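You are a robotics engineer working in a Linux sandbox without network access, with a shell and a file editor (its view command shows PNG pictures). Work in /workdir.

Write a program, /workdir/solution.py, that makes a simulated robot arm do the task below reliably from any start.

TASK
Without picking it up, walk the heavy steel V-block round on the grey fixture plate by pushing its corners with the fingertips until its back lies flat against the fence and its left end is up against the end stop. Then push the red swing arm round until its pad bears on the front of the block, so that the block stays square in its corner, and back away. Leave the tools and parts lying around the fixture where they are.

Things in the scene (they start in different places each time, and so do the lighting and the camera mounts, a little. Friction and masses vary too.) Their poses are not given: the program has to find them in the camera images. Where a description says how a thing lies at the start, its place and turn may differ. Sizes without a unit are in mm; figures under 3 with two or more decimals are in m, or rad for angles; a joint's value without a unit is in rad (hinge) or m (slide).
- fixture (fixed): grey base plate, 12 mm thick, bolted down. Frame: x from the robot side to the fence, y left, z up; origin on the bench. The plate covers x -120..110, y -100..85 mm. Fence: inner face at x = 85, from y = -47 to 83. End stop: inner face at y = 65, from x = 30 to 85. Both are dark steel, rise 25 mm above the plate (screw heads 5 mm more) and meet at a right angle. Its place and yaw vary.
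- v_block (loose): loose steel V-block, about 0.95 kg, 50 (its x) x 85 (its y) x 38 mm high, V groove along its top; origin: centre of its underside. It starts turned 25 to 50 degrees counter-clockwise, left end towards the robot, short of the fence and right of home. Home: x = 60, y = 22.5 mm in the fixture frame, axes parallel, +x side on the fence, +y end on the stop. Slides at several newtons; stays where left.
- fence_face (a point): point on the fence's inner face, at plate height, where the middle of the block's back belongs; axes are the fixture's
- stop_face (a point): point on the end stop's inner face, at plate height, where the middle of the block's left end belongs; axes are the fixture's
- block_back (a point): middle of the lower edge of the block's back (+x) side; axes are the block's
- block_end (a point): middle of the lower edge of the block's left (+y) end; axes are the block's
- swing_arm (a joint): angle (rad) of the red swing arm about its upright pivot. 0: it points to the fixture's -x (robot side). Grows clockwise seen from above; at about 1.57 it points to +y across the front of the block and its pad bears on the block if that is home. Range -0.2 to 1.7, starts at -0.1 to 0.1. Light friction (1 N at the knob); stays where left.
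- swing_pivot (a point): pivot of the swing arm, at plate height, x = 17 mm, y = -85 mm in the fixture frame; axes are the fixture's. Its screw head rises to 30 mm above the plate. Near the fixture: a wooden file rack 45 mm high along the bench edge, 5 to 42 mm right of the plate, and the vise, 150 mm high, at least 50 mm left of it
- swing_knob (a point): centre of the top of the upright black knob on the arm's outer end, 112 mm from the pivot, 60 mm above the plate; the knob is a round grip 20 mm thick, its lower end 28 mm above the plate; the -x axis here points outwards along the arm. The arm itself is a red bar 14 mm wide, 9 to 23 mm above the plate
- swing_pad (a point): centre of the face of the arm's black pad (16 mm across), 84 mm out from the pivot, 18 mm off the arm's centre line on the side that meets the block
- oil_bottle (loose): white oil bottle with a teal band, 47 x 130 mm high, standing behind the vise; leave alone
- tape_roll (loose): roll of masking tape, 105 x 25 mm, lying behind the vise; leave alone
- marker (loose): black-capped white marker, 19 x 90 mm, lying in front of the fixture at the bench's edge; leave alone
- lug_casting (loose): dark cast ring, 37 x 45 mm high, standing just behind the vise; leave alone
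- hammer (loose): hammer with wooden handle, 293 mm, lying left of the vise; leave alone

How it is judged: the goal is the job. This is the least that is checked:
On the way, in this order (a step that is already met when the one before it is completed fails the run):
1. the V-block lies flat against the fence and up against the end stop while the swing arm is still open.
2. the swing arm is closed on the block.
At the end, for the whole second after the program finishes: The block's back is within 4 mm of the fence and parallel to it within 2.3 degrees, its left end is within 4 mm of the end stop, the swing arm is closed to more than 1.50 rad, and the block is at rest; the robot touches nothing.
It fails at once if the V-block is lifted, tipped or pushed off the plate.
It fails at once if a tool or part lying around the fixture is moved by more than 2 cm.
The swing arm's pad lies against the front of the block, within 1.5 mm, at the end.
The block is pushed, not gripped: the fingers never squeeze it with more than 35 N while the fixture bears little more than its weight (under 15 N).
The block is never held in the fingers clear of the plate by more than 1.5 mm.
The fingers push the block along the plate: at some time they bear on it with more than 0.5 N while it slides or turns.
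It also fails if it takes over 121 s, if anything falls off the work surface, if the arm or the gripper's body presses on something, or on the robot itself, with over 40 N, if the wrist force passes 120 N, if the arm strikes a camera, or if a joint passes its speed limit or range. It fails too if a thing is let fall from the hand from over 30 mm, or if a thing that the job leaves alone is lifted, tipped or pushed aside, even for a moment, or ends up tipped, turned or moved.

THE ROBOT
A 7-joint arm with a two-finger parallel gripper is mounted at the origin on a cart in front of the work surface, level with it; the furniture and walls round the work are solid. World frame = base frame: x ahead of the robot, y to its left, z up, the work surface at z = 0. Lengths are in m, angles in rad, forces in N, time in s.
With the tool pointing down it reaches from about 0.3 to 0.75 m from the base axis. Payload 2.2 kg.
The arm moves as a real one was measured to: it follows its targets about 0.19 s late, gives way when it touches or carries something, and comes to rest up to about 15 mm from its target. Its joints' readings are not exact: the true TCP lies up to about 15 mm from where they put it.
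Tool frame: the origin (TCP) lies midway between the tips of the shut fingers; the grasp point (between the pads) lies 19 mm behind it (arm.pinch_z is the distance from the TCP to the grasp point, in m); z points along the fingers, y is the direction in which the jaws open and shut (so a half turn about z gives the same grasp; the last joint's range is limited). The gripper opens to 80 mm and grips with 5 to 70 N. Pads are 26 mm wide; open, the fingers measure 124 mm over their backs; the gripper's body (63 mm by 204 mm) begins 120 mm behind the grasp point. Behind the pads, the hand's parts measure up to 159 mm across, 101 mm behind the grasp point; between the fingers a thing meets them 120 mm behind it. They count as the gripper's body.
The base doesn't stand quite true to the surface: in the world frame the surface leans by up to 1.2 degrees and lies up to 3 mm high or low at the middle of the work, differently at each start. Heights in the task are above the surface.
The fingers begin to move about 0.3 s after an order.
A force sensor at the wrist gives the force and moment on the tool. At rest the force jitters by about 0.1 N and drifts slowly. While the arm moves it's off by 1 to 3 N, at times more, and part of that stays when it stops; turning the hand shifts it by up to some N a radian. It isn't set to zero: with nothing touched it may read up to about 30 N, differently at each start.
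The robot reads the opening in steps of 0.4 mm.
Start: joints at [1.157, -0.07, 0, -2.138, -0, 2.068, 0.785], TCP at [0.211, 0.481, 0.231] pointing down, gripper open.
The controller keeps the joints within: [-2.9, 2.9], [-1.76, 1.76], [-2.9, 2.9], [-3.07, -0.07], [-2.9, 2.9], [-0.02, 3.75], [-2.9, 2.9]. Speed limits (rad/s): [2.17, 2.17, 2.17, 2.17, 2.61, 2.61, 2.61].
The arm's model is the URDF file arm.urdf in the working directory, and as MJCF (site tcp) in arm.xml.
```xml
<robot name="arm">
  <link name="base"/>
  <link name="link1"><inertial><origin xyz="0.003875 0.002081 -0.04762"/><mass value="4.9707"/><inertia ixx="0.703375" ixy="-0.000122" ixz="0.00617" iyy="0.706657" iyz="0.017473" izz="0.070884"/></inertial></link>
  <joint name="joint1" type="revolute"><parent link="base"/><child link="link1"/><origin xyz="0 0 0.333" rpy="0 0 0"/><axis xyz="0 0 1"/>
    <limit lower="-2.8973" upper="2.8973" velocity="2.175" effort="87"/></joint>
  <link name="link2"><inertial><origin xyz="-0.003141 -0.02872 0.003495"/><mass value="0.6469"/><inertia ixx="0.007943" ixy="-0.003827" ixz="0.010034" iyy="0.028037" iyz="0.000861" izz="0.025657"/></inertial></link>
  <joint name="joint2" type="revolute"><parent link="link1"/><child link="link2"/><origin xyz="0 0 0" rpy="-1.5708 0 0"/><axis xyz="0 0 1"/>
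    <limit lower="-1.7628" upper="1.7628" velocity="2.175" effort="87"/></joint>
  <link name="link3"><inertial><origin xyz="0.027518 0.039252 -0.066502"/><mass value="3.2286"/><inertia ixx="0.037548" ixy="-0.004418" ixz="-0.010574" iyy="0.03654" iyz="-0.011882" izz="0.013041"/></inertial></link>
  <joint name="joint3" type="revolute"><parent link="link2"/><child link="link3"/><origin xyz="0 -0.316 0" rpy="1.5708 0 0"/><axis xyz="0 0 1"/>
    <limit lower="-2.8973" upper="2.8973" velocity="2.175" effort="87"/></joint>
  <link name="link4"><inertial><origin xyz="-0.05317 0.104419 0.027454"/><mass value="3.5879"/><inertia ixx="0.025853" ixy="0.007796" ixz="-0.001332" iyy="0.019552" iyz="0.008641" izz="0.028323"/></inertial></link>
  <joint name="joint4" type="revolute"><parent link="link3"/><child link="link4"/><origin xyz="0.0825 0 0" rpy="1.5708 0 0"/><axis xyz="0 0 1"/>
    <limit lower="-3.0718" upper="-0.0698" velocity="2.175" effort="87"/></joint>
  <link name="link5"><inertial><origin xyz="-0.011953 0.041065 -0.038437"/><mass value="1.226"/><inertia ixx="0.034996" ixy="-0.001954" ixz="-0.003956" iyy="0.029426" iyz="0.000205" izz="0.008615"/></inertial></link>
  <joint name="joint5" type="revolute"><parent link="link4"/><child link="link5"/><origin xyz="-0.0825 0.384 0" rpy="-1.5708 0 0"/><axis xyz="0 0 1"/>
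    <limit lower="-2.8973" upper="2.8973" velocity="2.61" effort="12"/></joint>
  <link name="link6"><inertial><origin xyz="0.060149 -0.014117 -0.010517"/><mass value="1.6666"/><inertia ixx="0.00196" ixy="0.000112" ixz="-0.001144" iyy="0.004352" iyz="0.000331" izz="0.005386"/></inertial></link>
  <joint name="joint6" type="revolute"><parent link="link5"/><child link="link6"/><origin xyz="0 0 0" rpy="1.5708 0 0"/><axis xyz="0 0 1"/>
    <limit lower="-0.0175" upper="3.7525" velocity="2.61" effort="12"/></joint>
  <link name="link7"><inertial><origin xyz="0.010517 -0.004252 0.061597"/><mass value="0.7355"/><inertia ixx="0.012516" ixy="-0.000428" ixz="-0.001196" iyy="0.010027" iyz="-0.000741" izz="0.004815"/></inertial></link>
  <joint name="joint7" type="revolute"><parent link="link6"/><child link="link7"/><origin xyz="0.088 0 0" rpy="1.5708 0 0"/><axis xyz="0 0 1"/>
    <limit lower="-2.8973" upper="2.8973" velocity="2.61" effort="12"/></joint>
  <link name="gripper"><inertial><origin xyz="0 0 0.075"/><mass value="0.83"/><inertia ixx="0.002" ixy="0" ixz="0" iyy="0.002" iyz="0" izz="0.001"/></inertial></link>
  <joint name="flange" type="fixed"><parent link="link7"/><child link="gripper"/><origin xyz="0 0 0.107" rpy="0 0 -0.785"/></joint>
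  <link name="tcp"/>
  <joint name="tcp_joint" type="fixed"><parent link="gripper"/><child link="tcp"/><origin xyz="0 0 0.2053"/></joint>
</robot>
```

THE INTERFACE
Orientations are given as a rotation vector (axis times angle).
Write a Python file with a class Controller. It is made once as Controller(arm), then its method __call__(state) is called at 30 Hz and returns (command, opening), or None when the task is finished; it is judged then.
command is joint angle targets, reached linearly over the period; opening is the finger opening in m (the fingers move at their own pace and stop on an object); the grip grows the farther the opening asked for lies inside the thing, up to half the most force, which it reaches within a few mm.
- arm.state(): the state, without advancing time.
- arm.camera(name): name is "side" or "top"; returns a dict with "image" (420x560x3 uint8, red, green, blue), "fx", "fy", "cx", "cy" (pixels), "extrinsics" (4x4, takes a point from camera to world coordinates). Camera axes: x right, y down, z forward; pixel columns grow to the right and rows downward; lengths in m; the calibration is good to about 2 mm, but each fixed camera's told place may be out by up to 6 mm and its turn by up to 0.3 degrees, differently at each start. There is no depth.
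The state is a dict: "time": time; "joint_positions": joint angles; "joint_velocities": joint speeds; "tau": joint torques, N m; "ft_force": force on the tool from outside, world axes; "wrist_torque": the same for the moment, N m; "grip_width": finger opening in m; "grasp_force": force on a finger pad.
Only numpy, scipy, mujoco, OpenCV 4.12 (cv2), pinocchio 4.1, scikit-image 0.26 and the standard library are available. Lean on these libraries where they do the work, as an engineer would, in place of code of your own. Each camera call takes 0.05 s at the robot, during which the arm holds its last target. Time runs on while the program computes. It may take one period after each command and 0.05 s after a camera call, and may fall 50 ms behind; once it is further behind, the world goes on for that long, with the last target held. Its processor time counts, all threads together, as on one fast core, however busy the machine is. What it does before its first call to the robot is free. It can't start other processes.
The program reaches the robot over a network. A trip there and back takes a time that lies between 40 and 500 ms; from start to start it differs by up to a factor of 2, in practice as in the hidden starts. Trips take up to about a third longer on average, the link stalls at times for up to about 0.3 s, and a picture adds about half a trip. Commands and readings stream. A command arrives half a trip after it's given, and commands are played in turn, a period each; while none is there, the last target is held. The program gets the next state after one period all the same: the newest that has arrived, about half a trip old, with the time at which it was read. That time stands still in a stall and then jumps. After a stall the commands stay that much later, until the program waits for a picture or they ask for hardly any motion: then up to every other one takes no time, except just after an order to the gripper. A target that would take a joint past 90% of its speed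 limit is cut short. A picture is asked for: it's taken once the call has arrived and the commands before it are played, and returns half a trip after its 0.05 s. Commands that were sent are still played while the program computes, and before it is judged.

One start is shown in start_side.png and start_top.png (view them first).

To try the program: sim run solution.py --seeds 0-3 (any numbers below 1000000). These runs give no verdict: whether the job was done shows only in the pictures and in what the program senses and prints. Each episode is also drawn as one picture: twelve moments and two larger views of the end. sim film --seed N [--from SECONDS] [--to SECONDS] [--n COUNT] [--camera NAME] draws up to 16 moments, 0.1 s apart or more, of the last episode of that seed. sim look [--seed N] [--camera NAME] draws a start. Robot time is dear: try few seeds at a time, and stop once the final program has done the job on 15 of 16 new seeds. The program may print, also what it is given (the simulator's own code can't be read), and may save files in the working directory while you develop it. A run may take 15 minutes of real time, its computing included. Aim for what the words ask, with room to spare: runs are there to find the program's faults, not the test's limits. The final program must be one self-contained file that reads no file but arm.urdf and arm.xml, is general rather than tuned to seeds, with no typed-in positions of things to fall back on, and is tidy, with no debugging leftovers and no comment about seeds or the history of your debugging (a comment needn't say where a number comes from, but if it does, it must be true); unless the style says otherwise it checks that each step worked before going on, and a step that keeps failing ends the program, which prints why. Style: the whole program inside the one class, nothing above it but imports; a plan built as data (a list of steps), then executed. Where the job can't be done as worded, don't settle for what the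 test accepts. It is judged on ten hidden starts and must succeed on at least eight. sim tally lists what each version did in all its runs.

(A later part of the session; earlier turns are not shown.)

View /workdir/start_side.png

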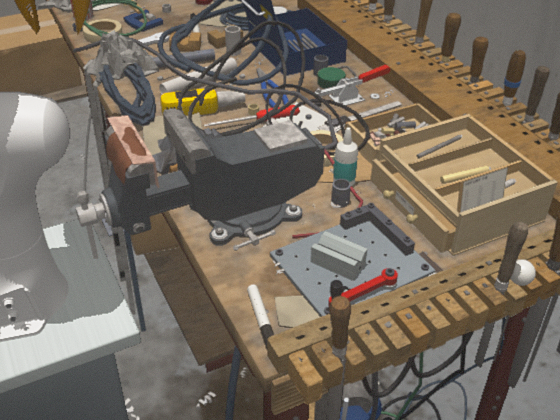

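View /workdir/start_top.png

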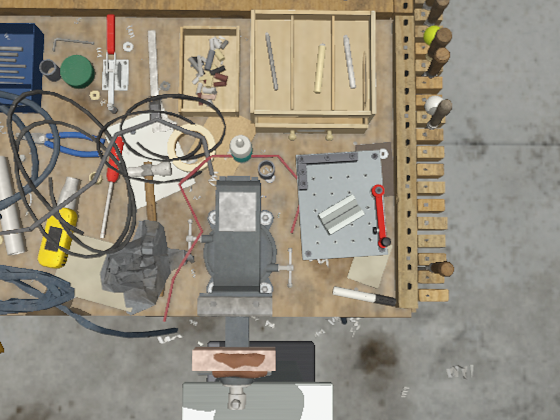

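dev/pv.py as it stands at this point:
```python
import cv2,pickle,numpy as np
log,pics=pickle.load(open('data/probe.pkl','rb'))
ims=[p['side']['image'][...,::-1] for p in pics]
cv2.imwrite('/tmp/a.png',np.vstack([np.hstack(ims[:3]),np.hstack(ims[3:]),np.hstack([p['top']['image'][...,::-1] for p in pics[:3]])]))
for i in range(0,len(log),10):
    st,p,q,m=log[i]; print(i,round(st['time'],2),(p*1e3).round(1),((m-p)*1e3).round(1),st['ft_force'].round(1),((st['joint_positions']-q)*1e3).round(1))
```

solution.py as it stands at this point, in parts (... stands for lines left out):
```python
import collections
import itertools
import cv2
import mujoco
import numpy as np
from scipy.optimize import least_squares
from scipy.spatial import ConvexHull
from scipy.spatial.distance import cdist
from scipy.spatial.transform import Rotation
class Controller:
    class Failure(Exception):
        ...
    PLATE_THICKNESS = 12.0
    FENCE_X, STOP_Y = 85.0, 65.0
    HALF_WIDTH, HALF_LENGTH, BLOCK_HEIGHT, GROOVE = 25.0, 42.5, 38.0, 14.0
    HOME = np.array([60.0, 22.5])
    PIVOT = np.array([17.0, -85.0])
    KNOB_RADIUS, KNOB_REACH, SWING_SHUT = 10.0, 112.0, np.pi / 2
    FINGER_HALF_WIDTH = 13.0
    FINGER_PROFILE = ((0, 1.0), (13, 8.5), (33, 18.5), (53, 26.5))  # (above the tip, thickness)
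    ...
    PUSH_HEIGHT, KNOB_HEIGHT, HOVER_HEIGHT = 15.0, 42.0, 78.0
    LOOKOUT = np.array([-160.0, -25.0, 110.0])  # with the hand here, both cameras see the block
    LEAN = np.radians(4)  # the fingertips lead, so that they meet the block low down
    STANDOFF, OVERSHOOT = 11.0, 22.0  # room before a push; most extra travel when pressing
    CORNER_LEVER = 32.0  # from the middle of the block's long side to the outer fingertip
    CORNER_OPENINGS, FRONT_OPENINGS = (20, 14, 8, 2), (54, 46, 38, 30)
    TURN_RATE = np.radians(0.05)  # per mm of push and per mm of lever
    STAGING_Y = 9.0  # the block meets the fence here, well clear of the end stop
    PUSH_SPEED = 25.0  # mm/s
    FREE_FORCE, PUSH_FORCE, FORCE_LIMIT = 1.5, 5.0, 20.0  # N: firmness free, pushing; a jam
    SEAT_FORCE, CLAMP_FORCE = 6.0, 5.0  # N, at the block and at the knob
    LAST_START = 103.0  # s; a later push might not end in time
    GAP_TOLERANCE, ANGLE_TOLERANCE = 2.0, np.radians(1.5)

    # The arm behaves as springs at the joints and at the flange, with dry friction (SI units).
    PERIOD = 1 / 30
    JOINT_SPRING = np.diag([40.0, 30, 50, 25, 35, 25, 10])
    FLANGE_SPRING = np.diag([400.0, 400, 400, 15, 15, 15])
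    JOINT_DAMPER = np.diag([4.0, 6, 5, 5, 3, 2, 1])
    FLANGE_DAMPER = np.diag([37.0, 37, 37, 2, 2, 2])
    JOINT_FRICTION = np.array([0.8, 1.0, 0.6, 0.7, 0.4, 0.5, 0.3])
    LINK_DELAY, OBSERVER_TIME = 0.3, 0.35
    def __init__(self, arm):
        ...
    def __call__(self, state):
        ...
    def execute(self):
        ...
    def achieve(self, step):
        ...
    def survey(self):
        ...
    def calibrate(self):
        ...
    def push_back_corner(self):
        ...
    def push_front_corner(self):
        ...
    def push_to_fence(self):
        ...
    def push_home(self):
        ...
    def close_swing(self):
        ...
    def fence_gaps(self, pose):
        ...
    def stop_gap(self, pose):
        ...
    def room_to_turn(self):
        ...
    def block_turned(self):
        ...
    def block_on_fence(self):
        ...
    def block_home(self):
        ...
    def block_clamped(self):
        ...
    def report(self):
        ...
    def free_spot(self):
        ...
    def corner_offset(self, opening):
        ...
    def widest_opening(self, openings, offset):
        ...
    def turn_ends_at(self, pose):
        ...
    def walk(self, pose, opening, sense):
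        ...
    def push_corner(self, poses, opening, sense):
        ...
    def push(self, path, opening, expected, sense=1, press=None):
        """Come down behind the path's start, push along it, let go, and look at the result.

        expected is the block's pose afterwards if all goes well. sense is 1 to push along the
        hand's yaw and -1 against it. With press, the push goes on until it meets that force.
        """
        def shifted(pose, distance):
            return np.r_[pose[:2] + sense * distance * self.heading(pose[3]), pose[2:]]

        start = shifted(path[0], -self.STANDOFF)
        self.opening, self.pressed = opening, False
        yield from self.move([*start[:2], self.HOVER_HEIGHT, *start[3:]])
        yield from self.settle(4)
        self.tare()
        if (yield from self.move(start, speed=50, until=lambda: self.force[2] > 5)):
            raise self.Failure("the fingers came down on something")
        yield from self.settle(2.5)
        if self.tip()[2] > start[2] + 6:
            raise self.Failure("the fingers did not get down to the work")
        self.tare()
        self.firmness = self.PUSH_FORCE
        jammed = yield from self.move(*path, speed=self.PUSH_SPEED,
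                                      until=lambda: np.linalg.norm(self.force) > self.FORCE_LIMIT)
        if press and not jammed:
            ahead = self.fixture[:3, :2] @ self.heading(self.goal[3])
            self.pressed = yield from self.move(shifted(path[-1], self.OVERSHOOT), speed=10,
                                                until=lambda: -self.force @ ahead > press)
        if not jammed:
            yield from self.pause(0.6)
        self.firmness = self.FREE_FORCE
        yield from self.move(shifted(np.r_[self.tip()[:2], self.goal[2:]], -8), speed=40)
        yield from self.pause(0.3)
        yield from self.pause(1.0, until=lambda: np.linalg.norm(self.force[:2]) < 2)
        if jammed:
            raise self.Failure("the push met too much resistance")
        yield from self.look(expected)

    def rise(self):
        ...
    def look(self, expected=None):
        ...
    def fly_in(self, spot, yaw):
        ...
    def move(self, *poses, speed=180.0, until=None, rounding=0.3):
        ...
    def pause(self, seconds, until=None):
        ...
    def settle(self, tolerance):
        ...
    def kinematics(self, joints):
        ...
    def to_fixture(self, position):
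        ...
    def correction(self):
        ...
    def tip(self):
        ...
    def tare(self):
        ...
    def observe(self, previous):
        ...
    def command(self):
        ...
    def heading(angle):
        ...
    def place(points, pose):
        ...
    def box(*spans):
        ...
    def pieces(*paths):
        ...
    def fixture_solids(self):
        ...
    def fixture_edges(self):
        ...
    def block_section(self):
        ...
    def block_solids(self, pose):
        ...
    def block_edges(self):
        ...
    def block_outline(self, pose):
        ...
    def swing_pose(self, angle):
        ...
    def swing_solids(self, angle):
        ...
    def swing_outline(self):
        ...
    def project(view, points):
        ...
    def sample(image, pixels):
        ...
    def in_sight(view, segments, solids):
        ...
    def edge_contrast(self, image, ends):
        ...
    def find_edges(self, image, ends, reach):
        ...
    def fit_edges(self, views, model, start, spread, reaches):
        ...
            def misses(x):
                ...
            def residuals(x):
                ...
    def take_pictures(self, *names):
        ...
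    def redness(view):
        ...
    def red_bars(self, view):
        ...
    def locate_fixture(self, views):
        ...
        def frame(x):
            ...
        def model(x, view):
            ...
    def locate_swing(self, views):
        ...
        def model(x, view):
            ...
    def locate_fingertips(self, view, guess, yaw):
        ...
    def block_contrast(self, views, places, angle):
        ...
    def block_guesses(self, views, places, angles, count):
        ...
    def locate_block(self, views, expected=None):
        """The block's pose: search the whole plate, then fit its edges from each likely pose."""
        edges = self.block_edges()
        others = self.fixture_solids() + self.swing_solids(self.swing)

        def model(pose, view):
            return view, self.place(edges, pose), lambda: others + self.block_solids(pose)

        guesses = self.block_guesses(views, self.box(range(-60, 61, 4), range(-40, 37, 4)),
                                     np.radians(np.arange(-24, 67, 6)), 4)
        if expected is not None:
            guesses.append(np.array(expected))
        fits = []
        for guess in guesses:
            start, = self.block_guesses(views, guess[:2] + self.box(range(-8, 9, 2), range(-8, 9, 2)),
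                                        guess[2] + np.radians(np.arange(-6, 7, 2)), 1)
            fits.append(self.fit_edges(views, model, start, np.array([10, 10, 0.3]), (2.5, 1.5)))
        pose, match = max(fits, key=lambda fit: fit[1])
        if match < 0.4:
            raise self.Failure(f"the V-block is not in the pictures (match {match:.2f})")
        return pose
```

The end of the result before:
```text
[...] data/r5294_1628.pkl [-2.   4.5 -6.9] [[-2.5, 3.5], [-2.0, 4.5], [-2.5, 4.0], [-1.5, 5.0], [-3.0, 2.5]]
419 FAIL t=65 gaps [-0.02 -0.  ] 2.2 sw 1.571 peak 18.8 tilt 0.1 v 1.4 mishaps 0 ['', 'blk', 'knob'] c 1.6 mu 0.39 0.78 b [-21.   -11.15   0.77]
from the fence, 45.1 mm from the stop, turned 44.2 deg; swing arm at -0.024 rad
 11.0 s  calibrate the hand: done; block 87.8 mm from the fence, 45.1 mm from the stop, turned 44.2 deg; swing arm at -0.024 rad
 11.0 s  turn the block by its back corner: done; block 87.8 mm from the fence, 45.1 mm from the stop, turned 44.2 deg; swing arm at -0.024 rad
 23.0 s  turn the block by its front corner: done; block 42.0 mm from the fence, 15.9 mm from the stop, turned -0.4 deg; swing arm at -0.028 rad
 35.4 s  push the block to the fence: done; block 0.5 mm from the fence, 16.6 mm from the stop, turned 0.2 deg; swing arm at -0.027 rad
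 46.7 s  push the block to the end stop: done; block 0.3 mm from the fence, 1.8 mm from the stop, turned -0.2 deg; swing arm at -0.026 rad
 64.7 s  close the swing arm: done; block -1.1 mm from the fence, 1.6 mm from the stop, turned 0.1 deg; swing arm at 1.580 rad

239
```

```bash
cd /workdir; python - <<'E'
s=open('solution.py').read()
def rep(a,b):
    global s
    assert a in s,a
    s=s.replace(a,b)
rep("SEAT_FORCE, CLAMP_FORCE = 6.0, 5.0  # N, at the block and at the knob","SEAT_FORCE, CLAMP_FORCE = 4.5, 3.5  # N beyond the sliding force, at the block and at the knob")
rep("With press, the push goes on until it meets that force.","With press, the push goes on until the force has risen\n        by that much, which shows that the thing pushed has come up against something.")
rep('''            self.pressed = yield from''','''            seated = press + max(-self.contact @ ahead, 1)
            self.pressed = yield from''')
rep("-self.force @ ahead > press","-self.force @ ahead > seated")
rep("search the whole plate, then","search the plate, then")
open('solution.py','w').write(s)
E
export OMP_NUM_THREADS=1; python dev/mock.py 300 540 | awk '!/ OK /||/pad|bar|rack|mishaps [1-9]|t=(9|1)/{print} /OK/{n++} END{print n}'; md5sum solution.py; sim run solution.py --seeds 110-111 | cut -c1-190
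```

```text
240
6883f07e7a2a8f20ff9dcdc5378c5b25  solution.py
seed 110: ran (72.95 s, 2.1 s of it while the program computed)
  peaks (forces smoothed over 0.04 s; joint_speed as a share of its limit): {'wrist_N': 12.44, 'joint_speed': 0.52}
  printed:
      1.6 s  find the fixture: done; block 97.8 mm from the fence, 45.9 mm from the stop, turned 30.7 deg; swing arm at -0.069 rad
     11.1 s  calibrate the hand: done; block 97.8 mm from the fence, 45.9 mm from the stop, turned 30.7 deg; swing arm at -0.069 rad
     11.1 s  turn the block by its back corner: done; block 97.8 mm from the fence, 45.9 mm from the stop, turned 30.7 deg; swing arm at -0.069 rad
     22.5 s  turn the block by its front corner: done; block 71.7 mm from the fence, 33.4 mm from the stop, turned -2.3 deg; swing arm at -0.072 rad
     37.8 s  push the block to the fence: done; block 0.6 mm from the fence, 33.0 mm from the stop, turned -0.7 deg; swing arm at -0.076 rad
     51.3 s  push the block to the end stop: done; block 0.1 mm from the fence, -0.0 mm from the stop, turned 0.1 deg; swing arm at -0.074 rad
     71.3 s  close the swing arm: done; block 0.3 mm from the fence, 0.1 mm from the stop, turned 0.1 deg; swing arm at 1.581 rad
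seed 111: ran (71.44 s, 2.27 s of it while the program computed)
  peaks (forces smoothed over 0.04 s; joint_speed as a share of its limit): {'wrist_N': 10.54, 'joint_speed': 0.55}
  printed:
      1.3 s  find the fixture: done; block 98.8 mm from the fence, 49.9 mm from the stop, turned 45.9 deg; swing arm at -0.065 rad
     10.4 s  calibrate the hand: done; block 98.8 mm from the fence, 49.9 mm from the stop, turned 45.9 deg; swing arm at -0.065 rad
     10.4 s  turn the block by its back corner: done; block 98.8 mm from the fence, 49.9 mm from the stop, turned 45.9 deg; swing arm at -0.065 rad
     22.3 s  turn the block by its front corner: done; block 57.4 mm from the fence, 21.9 mm from the stop, turned -2.6 deg; swing arm at -0.066 rad
     36.6 s  push the block to the fence: done; block -0.4 mm from the fence, 20.7 mm from the stop, turned -0.3 deg; swing arm at -0.063 rad
     50.1 s  push the block to the end stop: done; block -0.6 mm from the fence, -0.7 mm from the stop, turned 0.8 deg; swing arm at -0.065 rad
     69.9 s  close the swing arm: done; block -0.4 mm from the fence, 0.4 mm from the stop, turned 0.3 deg; swing arm at 1.581 rad
seed 110 drawn, picture: /workdir/pics/film_65_110.png
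seed 111 drawn, picture: /workdir/pics/film_65_111.png
2 run
```

```bash
cd /workdir; sim run solution.py --seeds 300-307 > dev/a.txt; grep -v -e 'calibrate the hand: done' -e printed: -e drawn -e 'find the fixture: done' -e 'fence: done' dev/a.txt | cut -c1-190
```

```text
seed 300: ran (77.12 s, 2.7 s of it while the program computed)
  peaks (forces smoothed over 0.04 s; joint_speed as a share of its limit): {'wrist_N': 11.48, 'joint_speed': 0.5}
     21.0 s  turn the block by its back corner: done; block 81.5 mm from the fence, 33.8 mm from the stop, turned 26.2 deg; swing arm at 0.091 rad
     32.0 s  turn the block by its front corner: done; block 58.8 mm from the fence, 23.7 mm from the stop, turned -2.0 deg; swing arm at 0.091 rad
     57.9 s  push the block to the end stop: done; block 0.0 mm from the fence, -0.6 mm from the stop, turned 0.1 deg; swing arm at 0.091 rad
     75.6 s  close the swing arm: done; block 0.1 mm from the fence, -0.7 mm from the stop, turned 0.0 deg; swing arm at 1.570 rad
seed 301: ran (70.76 s, 2.65 s of it while the program computed)
  peaks (forces smoothed over 0.04 s; joint_speed as a share of its limit): {'wrist_N': 9.83, 'joint_speed': 0.52}
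     12.1 s  turn the block by its back corner: done; block 71.6 mm from the fence, 28.9 mm from the stop, turned 26.8 deg; swing arm at -0.115 rad
     23.1 s  turn the block by its front corner: done; block 45.3 mm from the fence, 16.9 mm from the stop, turned -2.5 deg; swing arm at -0.112 rad
     50.4 s  push the block to the end stop: done; block 0.3 mm from the fence, -0.4 mm from the stop, turned 0.0 deg; swing arm at -0.115 rad
     69.2 s  close the swing arm: done; block 0.4 mm from the fence, -0.4 mm from the stop, turned -0.0 deg; swing arm at 1.573 rad
seed 302: ran (68.61 s, 2.35 s of it while the program computed)
  peaks (forces smoothed over 0.04 s; joint_speed as a share of its limit): {'wrist_N': 10.93, 'joint_speed': 0.5}
     10.8 s  turn the block by its back corner: done; block 96.6 mm from the fence, 47.0 mm from the stop, turned 41.9 deg; swing arm at 0.064 rad
     21.5 s  turn the block by its front corner: done; block 57.7 mm from the fence, 23.5 mm from the stop, turned -2.8 deg; swing arm at 0.064 rad
     47.8 s  push the block to the end stop: done; block 0.2 mm from the fence, -0.2 mm from the stop, turned -0.4 deg; swing arm at 0.060 rad
     67.0 s  close the swing arm: done; block 0.5 mm from the fence, -0.3 mm from the stop, turned -0.1 deg; swing arm at 1.569 rad
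seed 303: ran (66.59 s, 2.52 s of it while the program computed)
  peaks (forces smoothed over 0.04 s; joint_speed as a share of its limit): {'wrist_N': 10.47, 'joint_speed': 0.5}
     10.6 s  turn the block by its back corner: done; block 89.6 mm from the fence, 38.1 mm from the stop, turned 36.1 deg; swing arm at 0.052 rad
     21.9 s  turn the block by its front corner: done; block 54.9 mm from the fence, 19.8 mm from the stop, turned -2.5 deg; swing arm at 0.052 rad
     48.4 s  push the block to the end stop: done; block -0.0 mm from the fence, -0.8 mm from the stop, turned 0.3 deg; swing arm at 0.053 rad
     65.1 s  close the swing arm: done; block -0.1 mm from the fence, -0.7 mm from the stop, turned 0.2 deg; swing arm at 1.589 rad
seed 304: ran (68.32 s, 2.3 s of it while the program computed)
  peaks (forces smoothed over 0.04 s; joint_speed as a share of its limit): {'wrist_N': 10.26, 'joint_speed': 0.51}
     10.9 s  turn the block by its back corner: done; block 93.8 mm from the fence, 44.2 mm from the stop, turned 47.5 deg; swing arm at 0.074 rad
     21.9 s  turn the block by its front corner: done; block 53.3 mm from the fence, 15.5 mm from the stop, turned -2.5 deg; swing arm at 0.073 rad
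     48.8 s  push the block to the end stop: done; block 0.0 mm from the fence, -0.5 mm from the stop, turned 0.1 deg; swing arm at 0.073 rad
     66.7 s  close the swing arm: done; block 0.1 mm from the fence, -0.5 mm from the stop, turned 0.2 deg; swing arm at 1.574 rad
seed 305: ran (71.14 s, 2.34 s of it while the program computed)
  peaks (forces smoothed over 0.04 s; joint_speed as a share of its limit): {'wrist_N': 11.52, 'joint_speed': 0.5}
     10.9 s  turn the block by its back corner: done; block 85.4 mm from the fence, 38.8 mm from the stop, turned 28.0 deg; swing arm at 0.055 rad
     21.2 s  turn the block by its front corner: done; block 59.5 mm from the fence, 27.1 mm from the stop, turned -2.2 deg; swing arm at 0.054 rad
     50.5 s  push the block to the end stop: done; block 0.4 mm from the fence, -0.3 mm from the stop, turned 0.6 deg; swing arm at 0.052 rad
     69.6 s  close the swing arm: done; block 0.4 mm from the fence, -0.4 mm from the stop, turned 0.7 deg; swing arm at 1.575 rad
seed 306: ran (71.61 s, 2.27 s of it while the program computed)
  peaks (forces smoothed over 0.04 s; joint_speed as a share of its limit): {'wrist_N': 11.15, 'joint_speed': 0.52}
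     10.7 s  turn the block by its back corner: done; block 68.8 mm from the fence, 25.1 mm from the stop, turned 26.2 deg; swing arm at -0.115 rad
     21.8 s  turn the block by its front corner: done; block 45.4 mm from the fence, 14.5 mm from the stop, turned -2.4 deg; swing arm at -0.115 rad
     50.5 s  push the block to the end stop: done; block 0.0 mm from the fence, -0.6 mm from the stop, turned -0.4 deg; swing arm at -0.115 rad
     70.1 s  close the swing arm: done; block 0.0 mm from the fence, -0.7 mm from the stop, turned -0.4 deg; swing arm at 1.573 rad
seed 307: ran (70.83 s, 2.25 s of it while the program computed)
  peaks (forces smoothed over 0.04 s; joint_speed as a share of its limit): {'wrist_N': 12.43, 'joint_speed': 0.5}
     11.1 s  turn the block by its back corner: done; block 92.4 mm from the fence, 33.2 mm from the stop, turned 33.1 deg; swing arm at 0.049 rad
     21.6 s  turn the block by its front corner: done; block 59.3 mm from the fence, 16.6 mm from the stop, turned -1.9 deg; swing arm at 0.047 rad
     50.2 s  push the block to the end stop: done; block -0.1 mm from the fence, 0.1 mm from the stop, turned 0.9 deg; swing arm at 0.048 rad
     69.2 s  close the swing arm: done; block -0.1 mm from the fence, -0.2 mm from the stop, turned 0.4 deg; swing arm at 1.574 rad
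8 run
```

```bash
cd /workdir; sim run solution.py --seeds 308-315 > dev/b.txt; grep -v -e 'calibrate the hand: done' -e printed: -e drawn -e 'find the fixture: done' -e 'fence: done' dev/b.txt | cut -c1-190; grep -c -e ', try' -e 'gave up' dev/a.txt dev/b.txt; sim tally; md5sum solution.py; grep -n -i -e print -e seed solution.py
python - <<'E'
import cv2,glob,numpy as np
ims=[]
for s in range(300,316):
    im=cv2.imread(glob.glob(f'pics/film_*_{s}.png')[0])
    a=cv2.resize(im[675+130:675+350,220:480],None,fx=1.8,fy=1.8,interpolation=cv2.INTER_CUBIC);cv2.putText(a,str(s),(5,22),0,.8,(0,255,255),2);ims.append(a)
cv2.imwrite('/tmp/a.png',np.vstack([np.hstack(ims[i:i+4]) for i in range(0,16,4)]))
E
```

View /tmp/a.png

```text
seed 308: ran (69.06 s, 2.27 s of it while the program computed)
  peaks (forces smoothed over 0.04 s; joint_speed as a share of its limit): {'wrist_N': 10.4, 'joint_speed': 0.52}
     10.1 s  turn the block by its back corner: done; block 103.1 mm from the fence, 50.7 mm from the stop, turned 43.8 deg; swing arm at 0.072 rad
     22.0 s  turn the block by its front corner: done; block 63.3 mm from the fence, 25.7 mm from the stop, turned -2.2 deg; swing arm at 0.068 rad
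     49.0 s  push the block to the end stop: done; block 0.3 mm from the fence, 0.2 mm from the stop, turned 0.1 deg; swing arm at 0.068 rad
     67.6 s  close the swing arm: done; block 0.4 mm from the fence, 0.1 mm from the stop, turned 0.1 deg; swing arm at 1.566 rad
seed 309: ran (85.41 s, 2.69 s of it while the program computed)
  peaks (forces smoothed over 0.04 s; joint_speed as a share of its limit): {'wrist_N': 10.66, 'joint_speed': 0.51}
     23.6 s  turn the block by its back corner: done; block 84.8 mm from the fence, 28.4 mm from the stop, turned 19.2 deg; swing arm at 0.018 rad
     35.2 s  turn the block by its front corner: done; block 67.4 mm from the fence, 22.7 mm from the stop, turned -2.4 deg; swing arm at 0.016 rad
     64.8 s  push the block to the end stop: done; block 0.1 mm from the fence, -0.5 mm from the stop, turned -0.3 deg; swing arm at 0.017 rad
     83.8 s  close the swing arm: done; block 0.4 mm from the fence, -0.6 mm from the stop, turned -0.3 deg; swing arm at 1.565 rad
seed 310: ran (84.7 s, 2.71 s of it while the program computed)
  peaks (forces smoothed over 0.04 s; joint_speed as a share of its limit): {'wrist_N': 11.48, 'joint_speed': 0.52}
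     23.0 s  turn the block by its back corner: done; block 93.3 mm from the fence, 34.0 mm from the stop, turned 31.6 deg; swing arm at 0.081 rad
     35.3 s  turn the block by its front corner: done; block 61.7 mm from the fence, 17.9 mm from the stop, turned -2.7 deg; swing arm at 0.081 rad
     64.3 s  push the block to the end stop: done; block 0.1 mm from the fence, -0.9 mm from the stop, turned -0.2 deg; swing arm at 0.082 rad
     83.2 s  close the swing arm: done; block 0.1 mm from the fence, -0.9 mm from the stop, turned -0.3 deg; swing arm at 1.581 rad
seed 311: ran (69.16 s, 2.29 s of it while the program computed)
  peaks (forces smoothed over 0.04 s; joint_speed as a share of its limit): {'wrist_N': 11.1, 'joint_speed': 0.53}
     10.9 s  turn the block by its back corner: done; block 95.3 mm from the fence, 30.8 mm from the stop, turned 25.6 deg; swing arm at -0.068 rad
     22.1 s  turn the block by its front corner: done; block 72.1 mm from the fence, 22.3 mm from the stop, turned -2.6 deg; swing arm at -0.068 rad
     49.5 s  push the block to the end stop: done; block -0.1 mm from the fence, -0.6 mm from the stop, turned -0.4 deg; swing arm at -0.062 rad
     67.5 s  close the swing arm: done; block 0.0 mm from the fence, -0.6 mm from the stop, turned -0.5 deg; swing arm at 1.575 rad
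seed 312: ran (68.61 s, 2.7 s of it while the program computed)
  peaks (forces smoothed over 0.04 s; joint_speed as a share of its limit): {'wrist_N': 10.8, 'joint_speed': 0.51}
     10.7 s  turn the block by its back corner: done; block 84.4 mm from the fence, 45.9 mm from the stop, turned 39.7 deg; swing arm at 0.087 rad
     22.5 s  turn the block by its front corner: done; block 50.2 mm from the fence, 23.4 mm from the stop, turned -2.7 deg; swing arm at 0.089 rad
     50.1 s  push the block to the end stop: done; block -0.3 mm from the fence, -0.4 mm from the stop, turned 0.1 deg; swing arm at 0.087 rad
     67.0 s  close the swing arm: done; block -0.2 mm from the fence, -0.5 mm from the stop, turned -0.2 deg; swing arm at 1.569 rad
seed 313: ran (70.18 s, 2.27 s of it while the program computed)
  peaks (forces smoothed over 0.04 s; joint_speed as a share of its limit): {'wrist_N': 11.36, 'joint_speed': 0.51}
     11.0 s  turn the block by its back corner: done; block 97.3 mm from the fence, 41.1 mm from the stop, turned 45.1 deg; swing arm at 0.052 rad
     23.1 s  turn the block by its front corner: done; block 56.0 mm from the fence, 13.4 mm from the stop, turned -2.4 deg; swing arm at 0.058 rad
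     50.3 s  push the block to the end stop: done; block 0.0 mm from the fence, -0.5 mm from the stop, turned 0.1 deg; swing arm at 0.055 rad
     68.6 s  close the swing arm: done; block 0.3 mm from the fence, -0.5 mm from the stop, turned -0.0 deg; swing arm at 1.566 rad
seed 314: ran (70.0 s, 2.14 s of it while the program computed)
  peaks (forces smoothed over 0.04 s; joint_speed as a share of its limit): {'wrist_N': 12.37, 'joint_speed': 0.53}
     11.0 s  turn the block by its back corner: done; block 88.8 mm from the fence, 52.8 mm from the stop, turned 43.7 deg; swing arm at -0.039 rad
     23.1 s  turn the block by its front corner: done; block 48.4 mm from the fence, 26.4 mm from the stop, turned -2.2 deg; swing arm at -0.037 rad
     49.5 s  push the block to the end stop: done; block 0.2 mm from the fence, -1.0 mm from the stop, turned -0.3 deg; swing arm at -0.036 rad
     68.3 s  close the swing arm: done; block 0.2 mm from the fence, -1.1 mm from the stop, turned -0.3 deg; swing arm at 1.567 rad
seed 315: ran (66.75 s, 2.45 s of it while the program computed)
  peaks (forces smoothed over 0.04 s; joint_speed as a share of its limit): {'wrist_N': 11.16, 'joint_speed': 0.5}
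     10.5 s  turn the block by its back corner: done; block 79.9 mm from the fence, 45.5 mm from the stop, turned 46.1 deg; swing arm at 0.036 rad
     21.6 s  turn the block by its front corner: done; block 36.6 mm from the fence, 16.3 mm from the stop, turned -2.3 deg; swing arm at 0.037 rad
     47.5 s  push the block to the end stop: done; block -0.1 mm from the fence, -0.1 mm from the stop, turned 0.0 deg; swing arm at 0.039 rad
     65.2 s  close the swing arm: done; block 0.1 mm from the fence, -0.1 mm from the stop, turned -0.1 deg; swing arm at 1.564 rad
8 run
dev/a.txt:0
dev/b.txt:0
version 1, dev/grab.py: 10 runs, on seeds 0-9; peak wrist force 0 N, highest fall 0 mm, largest shift of a thing to be left alone 0 mm
version 2, dev/probe.py: 1 runs, on seeds 0; peak wrist force 1 N, highest fall 0 mm, largest shift of a thing to be left alone 0 mm
version 3, dev/logged.py: 2 runs, on seeds 2-3; peak wrist force 9 N, highest fall 0 mm, largest shift of a thing to be left alone 0 mm
version 4, dev/logged.py: 2 runs, on seeds 6-7; peak wrist force 12 N, highest fall 0 mm, largest shift of a thing to be left alone 0 mm
version 5, solution.py: 16 runs, on seeds 100-115; peak wrist force 12 N, highest fall 0 mm, largest shift of a thing to be left alone 0 mm
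version 6, dev/grab.py: 32 runs, on seeds 110-111,200-229; peak wrist force 0 N, highest fall 0 mm, largest shift of a thing to be left alone 0 mm
version 7, solution.py as it stands: 18 runs, on seeds 110-111,300-315; peak wrist force 12 N, highest fall 0 mm, largest shift of a thing to be left alone 0 mm
6883f07e7a2a8f20ff9dcdc5378c5b25  solution.py
101:                print(f"gave up: could not {step['name']}: {failure}")
103:            print(f"{self.state['time']:5.1f} s  {step['name']}: done; {self.report()}")
118:                print(f"{step['name']}, try {tries}: {failure}")
```

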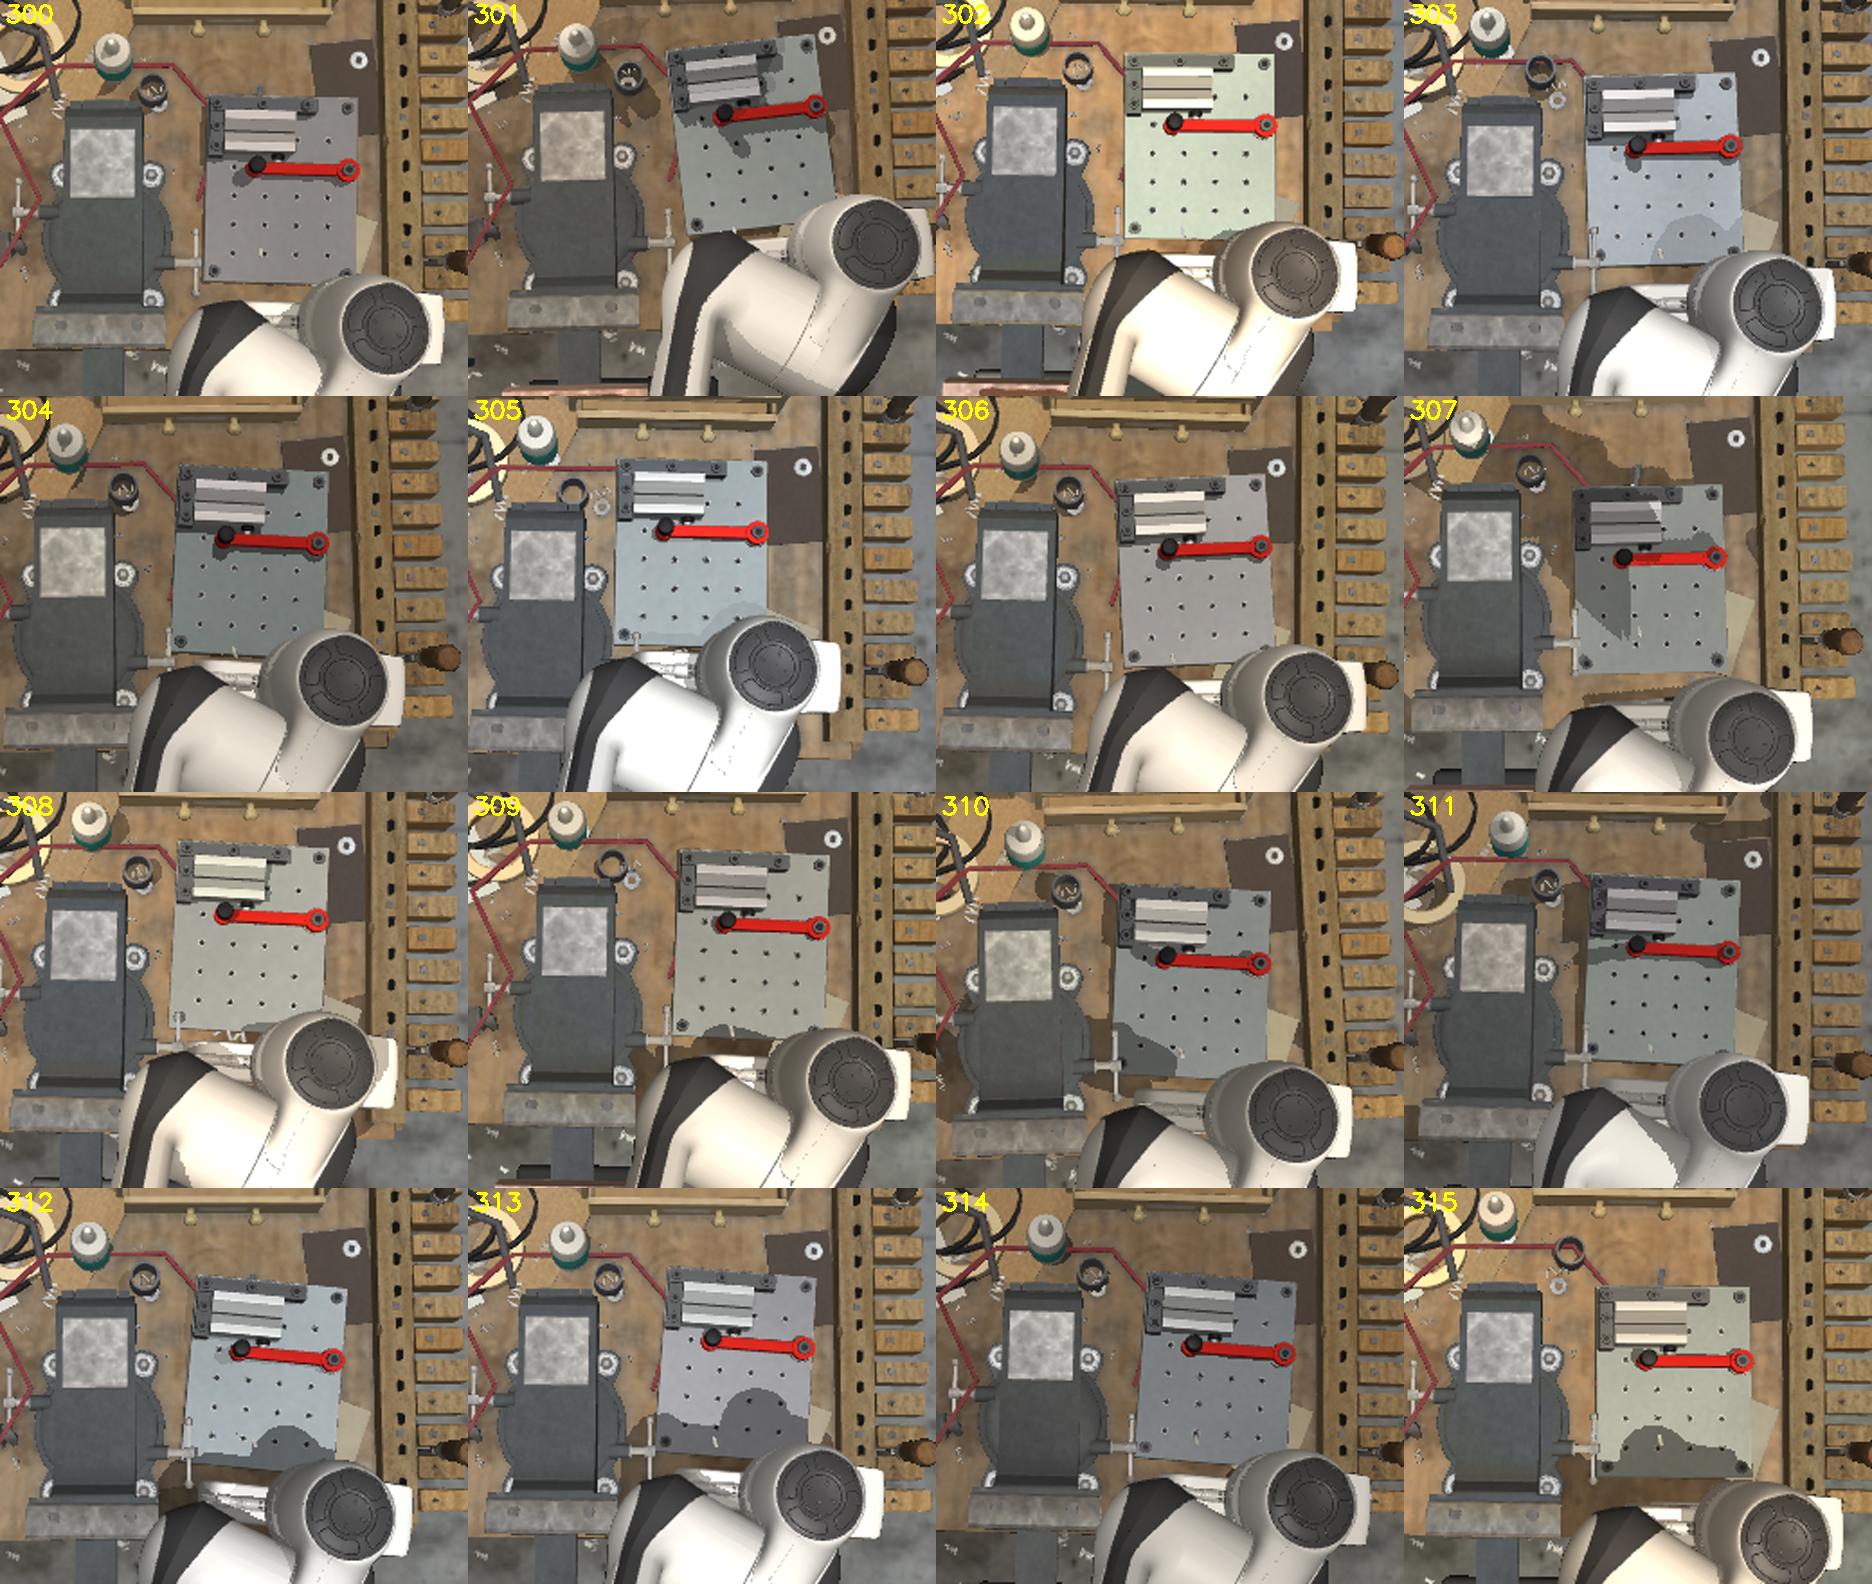

